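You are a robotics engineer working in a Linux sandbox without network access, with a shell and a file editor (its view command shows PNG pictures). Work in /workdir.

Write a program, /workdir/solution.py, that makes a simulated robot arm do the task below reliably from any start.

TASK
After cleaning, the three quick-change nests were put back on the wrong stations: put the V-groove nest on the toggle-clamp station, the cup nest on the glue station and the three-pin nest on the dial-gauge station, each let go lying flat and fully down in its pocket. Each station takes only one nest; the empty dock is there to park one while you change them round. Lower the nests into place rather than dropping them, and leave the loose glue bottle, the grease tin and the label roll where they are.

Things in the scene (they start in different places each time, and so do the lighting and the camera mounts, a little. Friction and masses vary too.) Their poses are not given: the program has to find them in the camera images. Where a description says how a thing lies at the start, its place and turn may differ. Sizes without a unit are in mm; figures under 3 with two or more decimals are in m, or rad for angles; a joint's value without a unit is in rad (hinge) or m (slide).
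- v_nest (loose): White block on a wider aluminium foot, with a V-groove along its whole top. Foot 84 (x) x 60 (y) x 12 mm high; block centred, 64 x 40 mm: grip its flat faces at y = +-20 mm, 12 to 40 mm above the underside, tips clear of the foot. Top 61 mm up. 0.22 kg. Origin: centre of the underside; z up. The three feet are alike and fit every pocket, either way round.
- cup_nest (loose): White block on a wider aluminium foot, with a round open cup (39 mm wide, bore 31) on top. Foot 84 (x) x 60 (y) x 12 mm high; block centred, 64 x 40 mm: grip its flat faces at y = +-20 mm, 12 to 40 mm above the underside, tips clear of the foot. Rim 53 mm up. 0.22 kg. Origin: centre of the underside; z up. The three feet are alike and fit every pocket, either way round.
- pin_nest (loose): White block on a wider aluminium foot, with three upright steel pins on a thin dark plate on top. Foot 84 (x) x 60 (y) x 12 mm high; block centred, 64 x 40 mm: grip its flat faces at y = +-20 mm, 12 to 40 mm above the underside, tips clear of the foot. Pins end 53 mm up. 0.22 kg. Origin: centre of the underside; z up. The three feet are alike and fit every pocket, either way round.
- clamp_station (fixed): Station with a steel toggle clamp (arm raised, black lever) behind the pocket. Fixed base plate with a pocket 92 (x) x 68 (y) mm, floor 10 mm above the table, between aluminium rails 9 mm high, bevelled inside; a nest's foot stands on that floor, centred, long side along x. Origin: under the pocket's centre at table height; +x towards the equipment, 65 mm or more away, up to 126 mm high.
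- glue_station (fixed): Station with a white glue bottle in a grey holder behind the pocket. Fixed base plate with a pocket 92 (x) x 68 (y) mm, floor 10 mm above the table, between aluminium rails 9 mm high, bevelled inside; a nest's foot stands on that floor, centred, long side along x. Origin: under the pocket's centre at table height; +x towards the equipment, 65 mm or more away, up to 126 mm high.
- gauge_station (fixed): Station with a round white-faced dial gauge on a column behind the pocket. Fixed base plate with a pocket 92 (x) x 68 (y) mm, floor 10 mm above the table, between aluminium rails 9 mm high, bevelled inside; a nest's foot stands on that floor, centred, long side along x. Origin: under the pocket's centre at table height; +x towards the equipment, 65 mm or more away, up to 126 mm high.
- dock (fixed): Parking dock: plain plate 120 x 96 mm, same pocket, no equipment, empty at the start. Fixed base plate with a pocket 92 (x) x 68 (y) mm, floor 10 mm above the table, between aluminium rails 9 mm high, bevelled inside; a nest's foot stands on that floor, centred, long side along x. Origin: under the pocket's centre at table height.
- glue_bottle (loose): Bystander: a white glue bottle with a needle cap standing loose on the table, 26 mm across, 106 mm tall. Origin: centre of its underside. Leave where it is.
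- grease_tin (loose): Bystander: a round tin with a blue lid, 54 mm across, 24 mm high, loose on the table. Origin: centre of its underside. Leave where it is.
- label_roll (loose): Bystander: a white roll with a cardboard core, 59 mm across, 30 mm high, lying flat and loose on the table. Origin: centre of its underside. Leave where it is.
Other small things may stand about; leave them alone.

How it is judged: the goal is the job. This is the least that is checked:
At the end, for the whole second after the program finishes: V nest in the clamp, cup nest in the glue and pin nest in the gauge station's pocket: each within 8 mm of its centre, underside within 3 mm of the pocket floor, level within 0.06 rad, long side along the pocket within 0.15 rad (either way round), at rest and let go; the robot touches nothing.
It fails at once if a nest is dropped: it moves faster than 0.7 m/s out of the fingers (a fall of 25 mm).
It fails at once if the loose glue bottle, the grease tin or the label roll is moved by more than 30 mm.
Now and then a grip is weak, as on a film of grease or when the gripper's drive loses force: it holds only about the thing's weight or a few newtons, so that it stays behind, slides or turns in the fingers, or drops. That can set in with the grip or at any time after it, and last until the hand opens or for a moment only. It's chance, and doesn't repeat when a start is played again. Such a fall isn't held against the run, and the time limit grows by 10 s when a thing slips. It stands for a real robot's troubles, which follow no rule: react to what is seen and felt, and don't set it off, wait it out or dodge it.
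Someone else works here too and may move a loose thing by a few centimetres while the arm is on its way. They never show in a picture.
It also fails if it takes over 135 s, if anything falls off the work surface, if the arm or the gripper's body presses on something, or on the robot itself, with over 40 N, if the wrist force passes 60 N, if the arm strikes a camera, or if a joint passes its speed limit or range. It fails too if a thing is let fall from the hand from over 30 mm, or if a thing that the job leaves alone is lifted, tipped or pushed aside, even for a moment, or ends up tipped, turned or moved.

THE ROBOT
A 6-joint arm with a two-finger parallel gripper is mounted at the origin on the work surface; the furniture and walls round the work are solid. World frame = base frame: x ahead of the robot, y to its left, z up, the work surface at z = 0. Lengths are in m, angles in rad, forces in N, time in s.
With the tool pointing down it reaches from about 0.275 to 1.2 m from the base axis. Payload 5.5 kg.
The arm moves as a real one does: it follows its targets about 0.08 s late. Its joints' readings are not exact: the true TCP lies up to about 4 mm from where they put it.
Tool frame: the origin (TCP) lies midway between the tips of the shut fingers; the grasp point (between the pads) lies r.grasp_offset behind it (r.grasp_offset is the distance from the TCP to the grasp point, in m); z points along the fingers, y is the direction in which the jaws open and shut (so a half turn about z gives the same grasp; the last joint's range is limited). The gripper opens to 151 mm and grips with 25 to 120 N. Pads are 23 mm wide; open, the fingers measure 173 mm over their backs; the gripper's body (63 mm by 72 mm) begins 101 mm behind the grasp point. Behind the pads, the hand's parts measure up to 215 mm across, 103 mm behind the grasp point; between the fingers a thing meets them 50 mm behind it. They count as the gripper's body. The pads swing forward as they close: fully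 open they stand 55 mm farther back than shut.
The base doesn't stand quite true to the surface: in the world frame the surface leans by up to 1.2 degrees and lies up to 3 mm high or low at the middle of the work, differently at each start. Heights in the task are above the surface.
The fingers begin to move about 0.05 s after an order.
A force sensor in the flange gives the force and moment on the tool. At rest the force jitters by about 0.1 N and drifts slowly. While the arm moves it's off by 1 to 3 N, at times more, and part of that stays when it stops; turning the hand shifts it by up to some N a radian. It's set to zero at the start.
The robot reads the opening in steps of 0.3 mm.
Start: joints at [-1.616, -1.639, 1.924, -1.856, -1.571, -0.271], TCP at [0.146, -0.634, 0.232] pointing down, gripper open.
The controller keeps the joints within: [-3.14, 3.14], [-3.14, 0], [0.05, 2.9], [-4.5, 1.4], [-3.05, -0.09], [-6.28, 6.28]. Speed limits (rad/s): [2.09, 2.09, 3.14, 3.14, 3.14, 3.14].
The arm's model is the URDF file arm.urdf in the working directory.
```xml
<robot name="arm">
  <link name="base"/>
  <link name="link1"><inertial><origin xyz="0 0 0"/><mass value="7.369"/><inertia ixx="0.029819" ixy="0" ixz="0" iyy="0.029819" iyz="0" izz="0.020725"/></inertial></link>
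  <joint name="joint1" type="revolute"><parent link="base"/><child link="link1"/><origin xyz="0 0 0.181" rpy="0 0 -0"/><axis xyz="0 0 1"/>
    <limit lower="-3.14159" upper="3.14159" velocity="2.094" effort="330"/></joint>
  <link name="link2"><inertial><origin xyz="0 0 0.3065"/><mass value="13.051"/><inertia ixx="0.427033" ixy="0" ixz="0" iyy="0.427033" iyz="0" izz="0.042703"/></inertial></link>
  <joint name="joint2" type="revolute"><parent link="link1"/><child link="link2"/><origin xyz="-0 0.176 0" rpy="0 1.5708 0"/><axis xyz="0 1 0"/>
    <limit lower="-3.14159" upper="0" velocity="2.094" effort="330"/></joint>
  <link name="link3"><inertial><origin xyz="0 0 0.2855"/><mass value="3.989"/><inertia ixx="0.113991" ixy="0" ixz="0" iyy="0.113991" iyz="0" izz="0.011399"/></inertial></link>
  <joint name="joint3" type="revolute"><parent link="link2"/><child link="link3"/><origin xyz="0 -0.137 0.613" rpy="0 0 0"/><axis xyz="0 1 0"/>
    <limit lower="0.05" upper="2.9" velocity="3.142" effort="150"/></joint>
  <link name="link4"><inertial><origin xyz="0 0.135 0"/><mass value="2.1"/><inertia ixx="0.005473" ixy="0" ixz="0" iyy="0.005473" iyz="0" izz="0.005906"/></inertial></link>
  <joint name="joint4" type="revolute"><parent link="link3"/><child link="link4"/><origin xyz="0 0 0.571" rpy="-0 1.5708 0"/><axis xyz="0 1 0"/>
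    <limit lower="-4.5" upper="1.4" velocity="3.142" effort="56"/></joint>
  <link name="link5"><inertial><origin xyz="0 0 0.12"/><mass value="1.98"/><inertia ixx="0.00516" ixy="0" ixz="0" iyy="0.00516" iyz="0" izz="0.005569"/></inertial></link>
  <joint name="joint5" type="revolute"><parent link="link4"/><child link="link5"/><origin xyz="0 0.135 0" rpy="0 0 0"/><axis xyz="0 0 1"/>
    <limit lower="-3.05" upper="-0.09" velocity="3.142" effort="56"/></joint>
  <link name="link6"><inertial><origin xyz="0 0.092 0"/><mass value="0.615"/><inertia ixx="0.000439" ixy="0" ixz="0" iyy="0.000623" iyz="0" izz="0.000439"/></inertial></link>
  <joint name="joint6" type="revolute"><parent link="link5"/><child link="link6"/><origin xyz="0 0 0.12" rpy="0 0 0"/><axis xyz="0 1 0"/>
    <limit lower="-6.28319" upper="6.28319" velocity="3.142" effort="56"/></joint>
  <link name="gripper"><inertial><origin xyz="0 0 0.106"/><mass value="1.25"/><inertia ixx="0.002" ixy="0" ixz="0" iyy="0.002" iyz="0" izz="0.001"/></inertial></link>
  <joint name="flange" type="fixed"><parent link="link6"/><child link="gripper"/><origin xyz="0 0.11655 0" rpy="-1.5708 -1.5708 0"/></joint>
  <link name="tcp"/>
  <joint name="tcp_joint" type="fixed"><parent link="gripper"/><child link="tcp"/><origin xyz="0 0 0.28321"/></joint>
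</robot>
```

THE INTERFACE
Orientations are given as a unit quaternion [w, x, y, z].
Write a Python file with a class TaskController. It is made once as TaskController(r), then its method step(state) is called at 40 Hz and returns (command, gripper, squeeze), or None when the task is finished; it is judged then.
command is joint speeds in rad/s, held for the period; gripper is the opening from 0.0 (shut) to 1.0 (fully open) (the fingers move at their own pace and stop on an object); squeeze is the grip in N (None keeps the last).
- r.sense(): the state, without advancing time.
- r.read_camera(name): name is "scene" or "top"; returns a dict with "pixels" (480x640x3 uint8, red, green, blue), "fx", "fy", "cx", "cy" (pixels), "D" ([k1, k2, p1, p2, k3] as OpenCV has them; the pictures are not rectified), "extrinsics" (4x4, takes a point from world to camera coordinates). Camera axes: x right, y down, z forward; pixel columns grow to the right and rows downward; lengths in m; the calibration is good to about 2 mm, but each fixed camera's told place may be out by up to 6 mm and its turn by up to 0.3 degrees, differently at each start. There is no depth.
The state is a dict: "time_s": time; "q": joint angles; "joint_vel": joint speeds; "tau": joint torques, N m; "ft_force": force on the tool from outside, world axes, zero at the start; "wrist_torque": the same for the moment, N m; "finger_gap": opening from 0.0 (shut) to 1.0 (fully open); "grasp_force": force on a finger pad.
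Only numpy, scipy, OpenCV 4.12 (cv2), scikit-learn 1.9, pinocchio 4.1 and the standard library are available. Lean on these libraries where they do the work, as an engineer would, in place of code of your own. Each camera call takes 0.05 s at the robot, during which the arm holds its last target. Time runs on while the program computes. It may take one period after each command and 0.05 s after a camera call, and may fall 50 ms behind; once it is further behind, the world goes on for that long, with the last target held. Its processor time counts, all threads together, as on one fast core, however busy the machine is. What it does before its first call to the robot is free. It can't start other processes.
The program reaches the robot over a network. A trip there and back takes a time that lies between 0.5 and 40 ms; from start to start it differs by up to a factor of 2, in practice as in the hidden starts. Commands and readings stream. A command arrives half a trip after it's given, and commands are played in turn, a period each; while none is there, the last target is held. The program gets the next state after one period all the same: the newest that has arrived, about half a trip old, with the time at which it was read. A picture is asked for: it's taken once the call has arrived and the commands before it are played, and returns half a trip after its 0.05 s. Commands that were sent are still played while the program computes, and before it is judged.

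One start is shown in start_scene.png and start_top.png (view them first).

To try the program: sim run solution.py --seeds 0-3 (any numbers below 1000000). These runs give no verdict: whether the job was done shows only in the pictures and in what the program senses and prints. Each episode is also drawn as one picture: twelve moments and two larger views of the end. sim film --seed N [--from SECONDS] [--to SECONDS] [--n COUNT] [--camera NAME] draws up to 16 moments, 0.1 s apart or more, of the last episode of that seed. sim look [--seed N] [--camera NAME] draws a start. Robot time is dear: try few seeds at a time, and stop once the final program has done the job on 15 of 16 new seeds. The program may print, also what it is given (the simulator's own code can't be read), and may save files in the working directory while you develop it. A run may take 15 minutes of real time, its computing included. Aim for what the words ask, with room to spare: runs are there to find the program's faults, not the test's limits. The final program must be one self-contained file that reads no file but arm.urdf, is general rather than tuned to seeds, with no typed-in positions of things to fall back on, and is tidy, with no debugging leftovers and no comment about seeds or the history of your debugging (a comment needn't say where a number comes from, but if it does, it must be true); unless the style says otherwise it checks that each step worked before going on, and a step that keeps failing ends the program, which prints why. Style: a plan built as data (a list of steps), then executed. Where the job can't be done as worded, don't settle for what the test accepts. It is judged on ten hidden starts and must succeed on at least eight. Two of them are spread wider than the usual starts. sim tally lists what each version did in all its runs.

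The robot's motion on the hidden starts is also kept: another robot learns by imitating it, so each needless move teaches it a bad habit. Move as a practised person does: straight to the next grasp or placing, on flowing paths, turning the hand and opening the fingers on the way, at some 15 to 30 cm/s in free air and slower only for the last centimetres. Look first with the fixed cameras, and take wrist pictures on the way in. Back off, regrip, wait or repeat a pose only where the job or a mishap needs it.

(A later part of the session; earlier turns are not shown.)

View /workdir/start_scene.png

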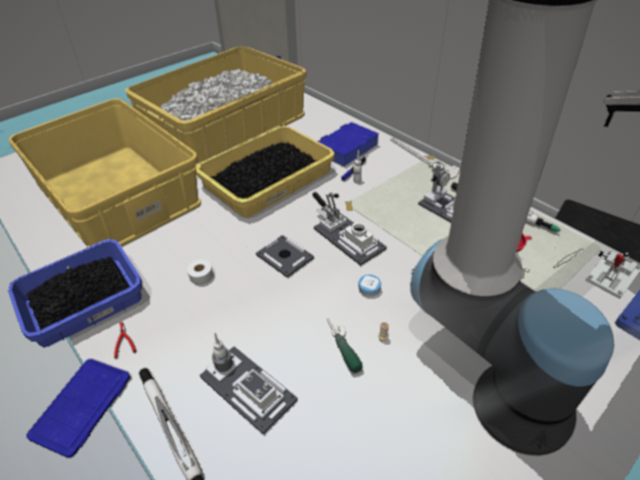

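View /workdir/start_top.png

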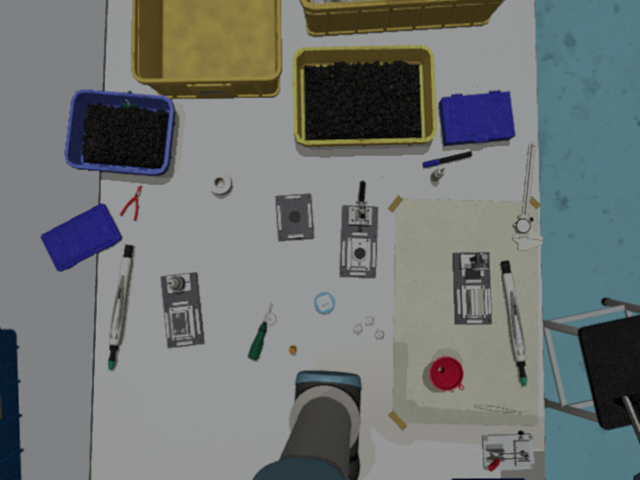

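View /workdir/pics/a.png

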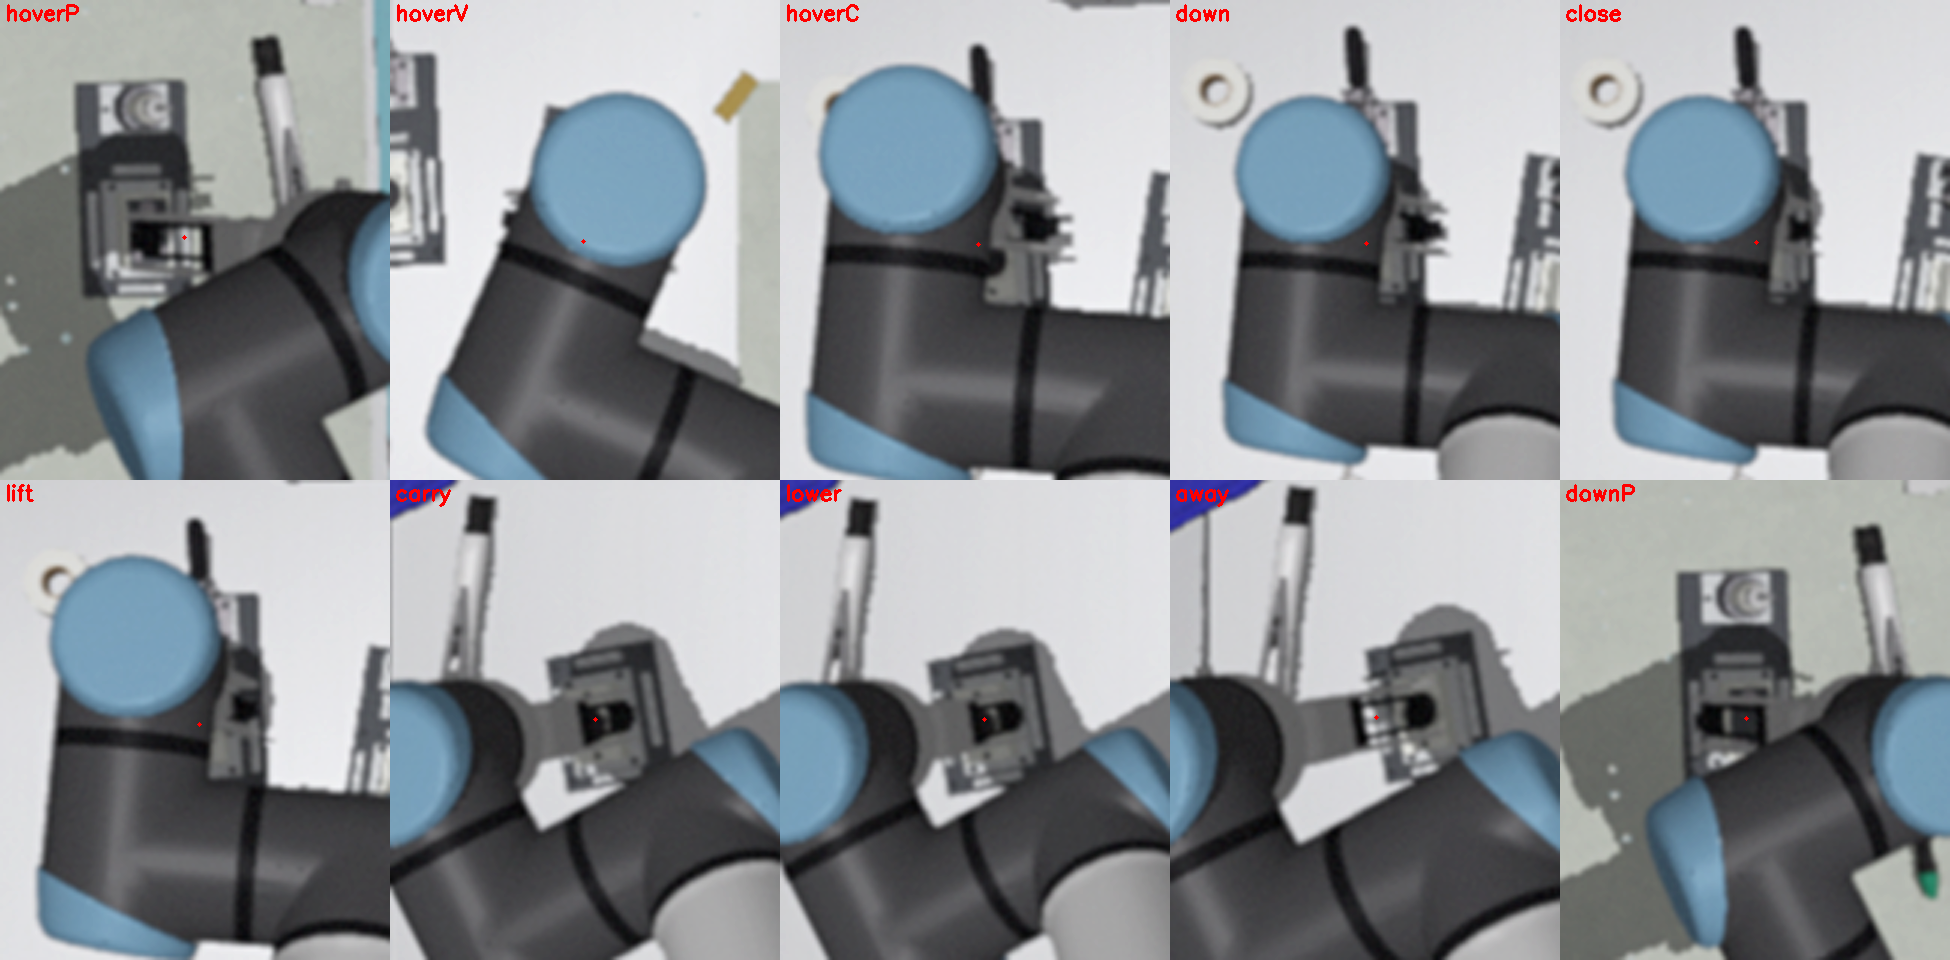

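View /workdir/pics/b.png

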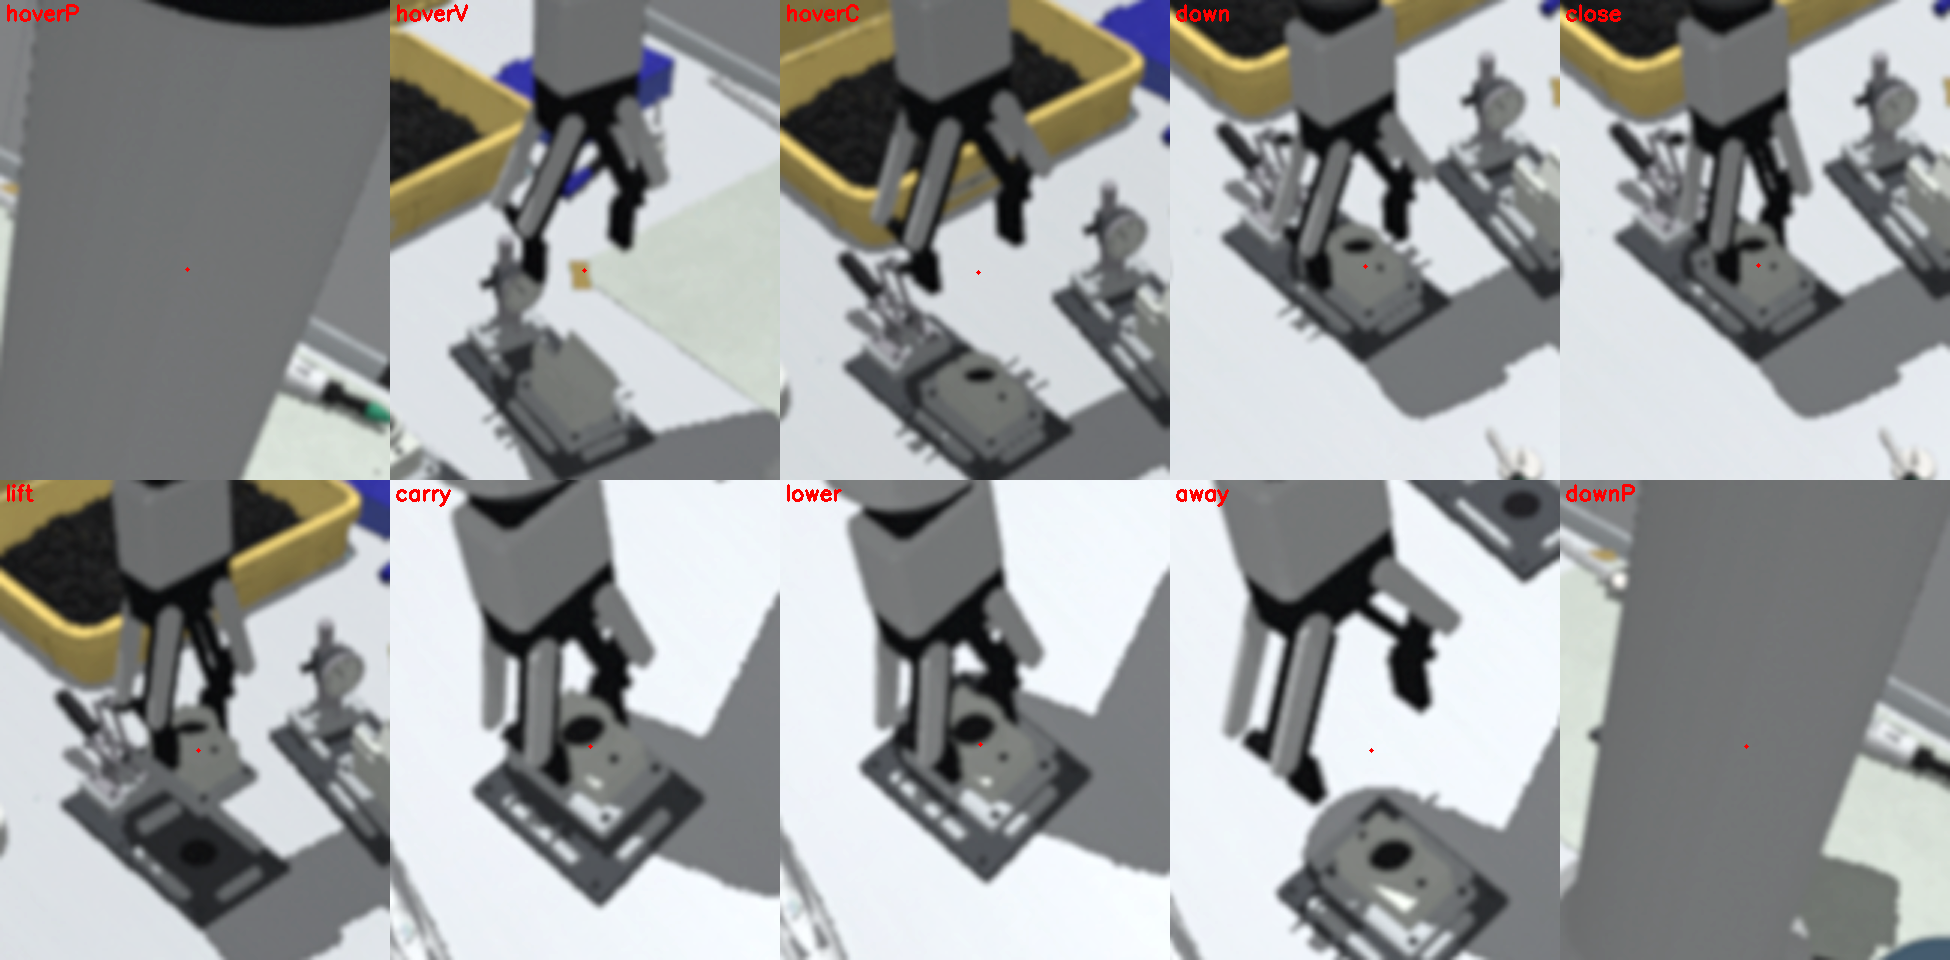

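```bash
cd /workdir/dev; cat > avg.py <<'E'
from u import *
from coarse import gray
R=pickle.load(open('coarse.pkl','rb'))
lab='CPDV PCVD PCVD VCPD VDPC DVPC VCDP VCPD VCDP DVPC VCPD PCDV'.split()
def grid(im,xr,yr,res):
    im=cv2.cvtColor(im.clip(0,255).astype(np.uint8),cv2.COLOR_GRAY2RGB)
    for x in range(-80,181,10):
        r=int(round((xr[1]-x/1000)/res)); cv2.line(im,(0,r),(12,r),(255,0,0)); cv2.putText(im,str(x),(14,r+4),0,.35,(255,0,0))
        for y in range(-60,61,10): cv2.circle(im,(int(round((yr[1]-y/1000)/res)),r),1,(255,0,0) if y else (0,255,0),-1)
    return im
if __name__=='__main__':
  for n,zs in (('a',dict(C=.019,P=.019,V=.019,D=.012)),('b',dict(C=.05,P=.053,V=.07,D=.019))):
    out=[]
    for k in 'CPVD':
        a=[]
        for s in range(12):
            d=load(s);p=R[s][lab[s].index(k)]
            g=patch(d['top'][0],gray(d,'top'),p,zs[k],res=.0003,xr=(-.07,.2),yr=(-.066,.066));a.append(g/np.percentile(g,80)*200)
        a=np.mean(a,0);a=a+1.2*(a-cv2.GaussianBlur(a,(0,0),8))
        out.append(grid(a,(-.07,.2),(-.066,.066),.0003))
    save(f'../pics/{n}.png',np.hstack(out))
  rows=[]
  for k in 'CPV':
    row=[]
    for s in sorted(range(12),key=lambda s:-R[s][lab[s].index(k)][1])[:4]:
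        d=load(s);p=R[s][lab[s].index(k)];c=d['scene'][0]
        uv=proj(c,[p[0]+.04,p[1],.04]);im=cv2.getRectSubPix(gray(d,'scene'),(120,110),tuple(np.round(uv)+.5))
        row.append(cv2.resize(im*1.3,None,fx=4,fy=4,interpolation=cv2.INTER_CUBIC))
    rows.append(np.hstack(row))
  save('../pics/c.png',np.vstack(rows).clip(0,255).astype(np.uint8))
E
python3 avg.py
```

View /workdir/pics/a.png

View /workdir/pics/b.png

View /workdir/pics/c.png

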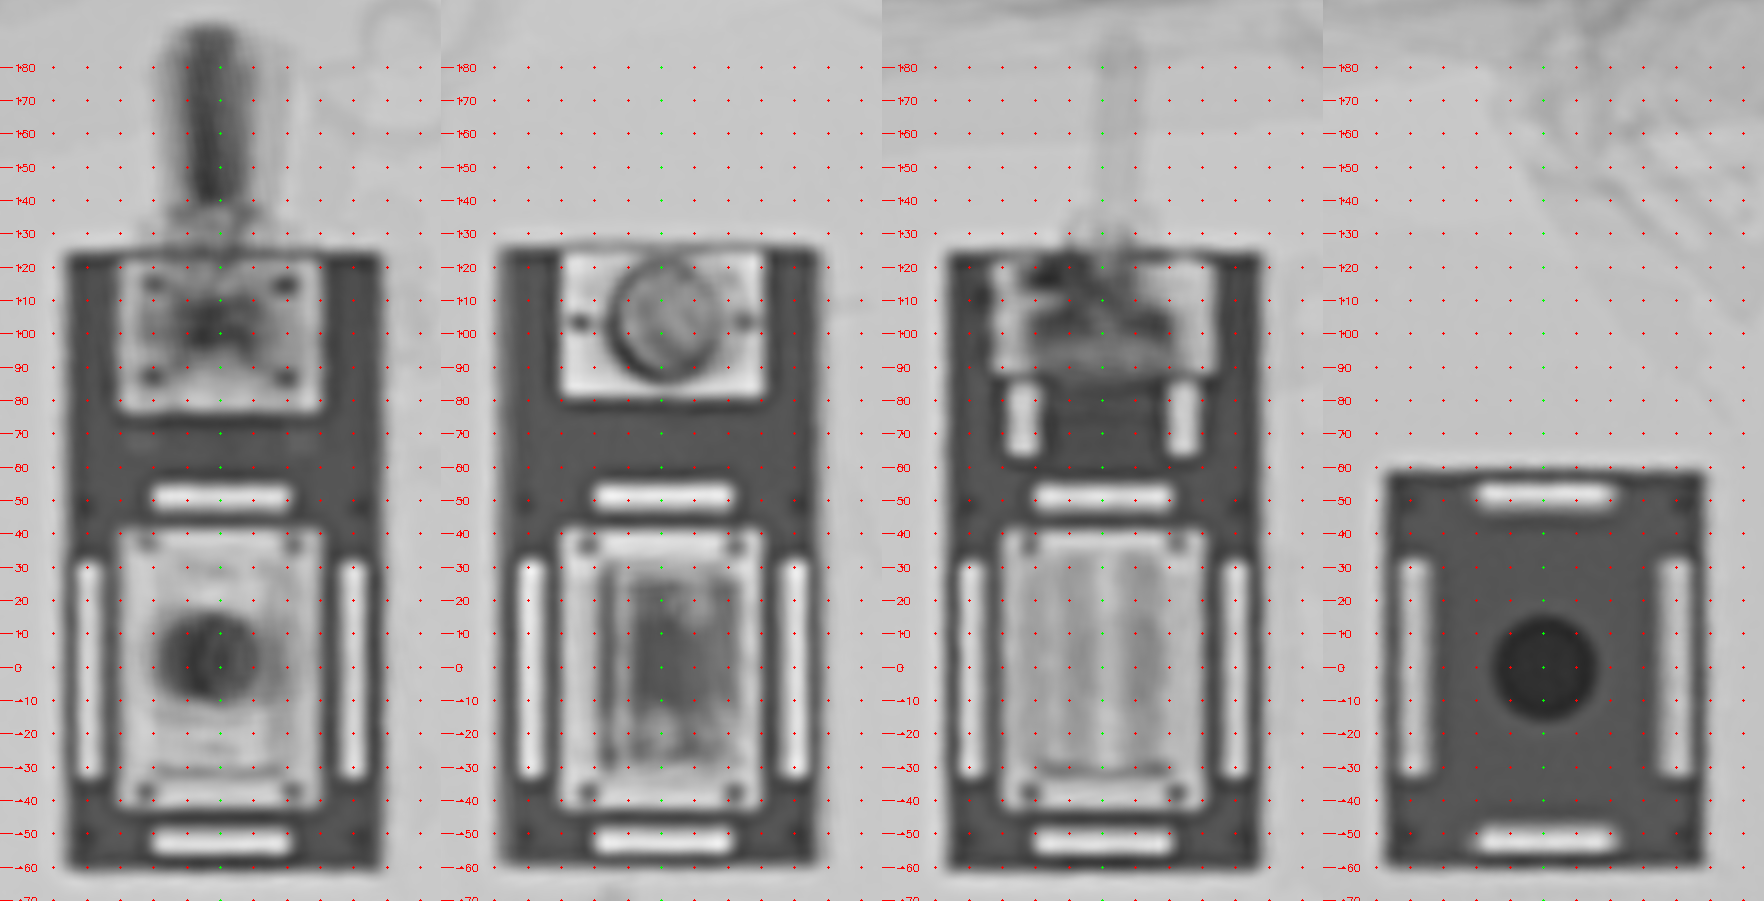

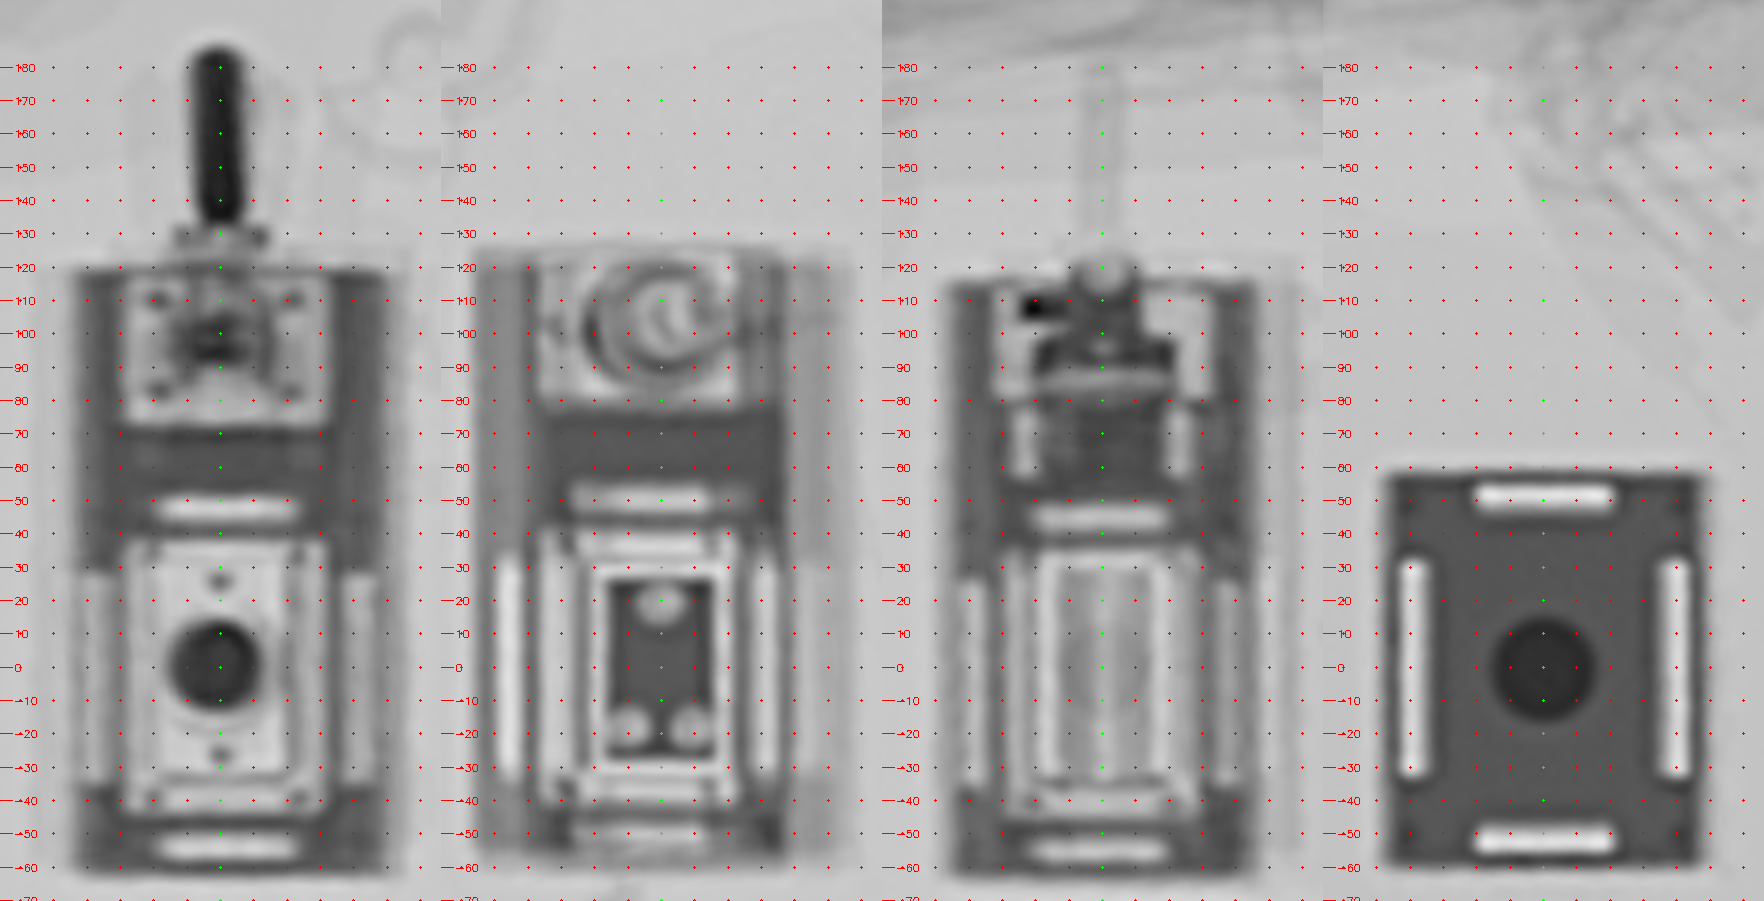

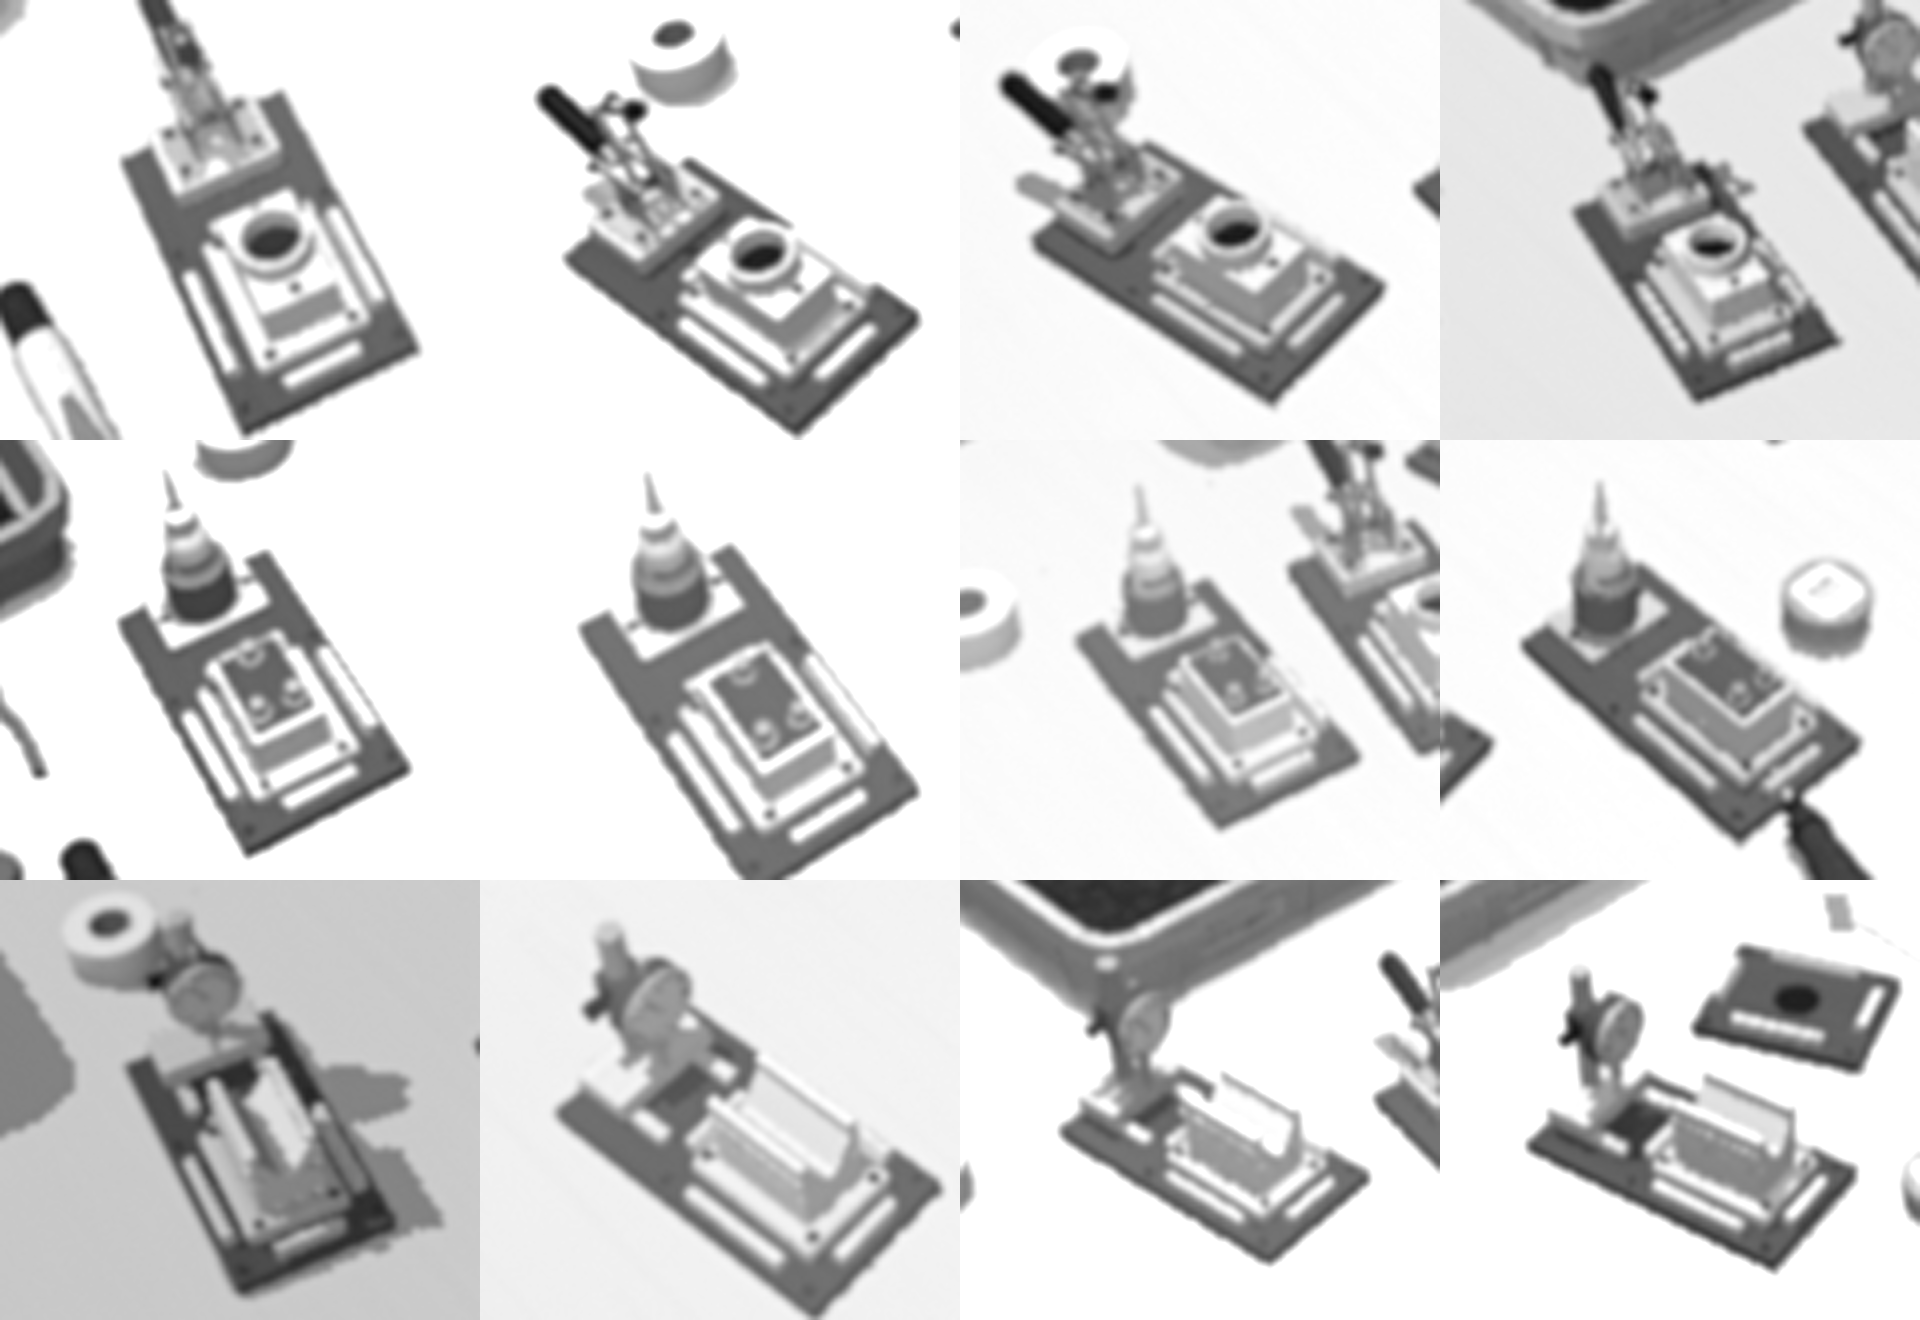

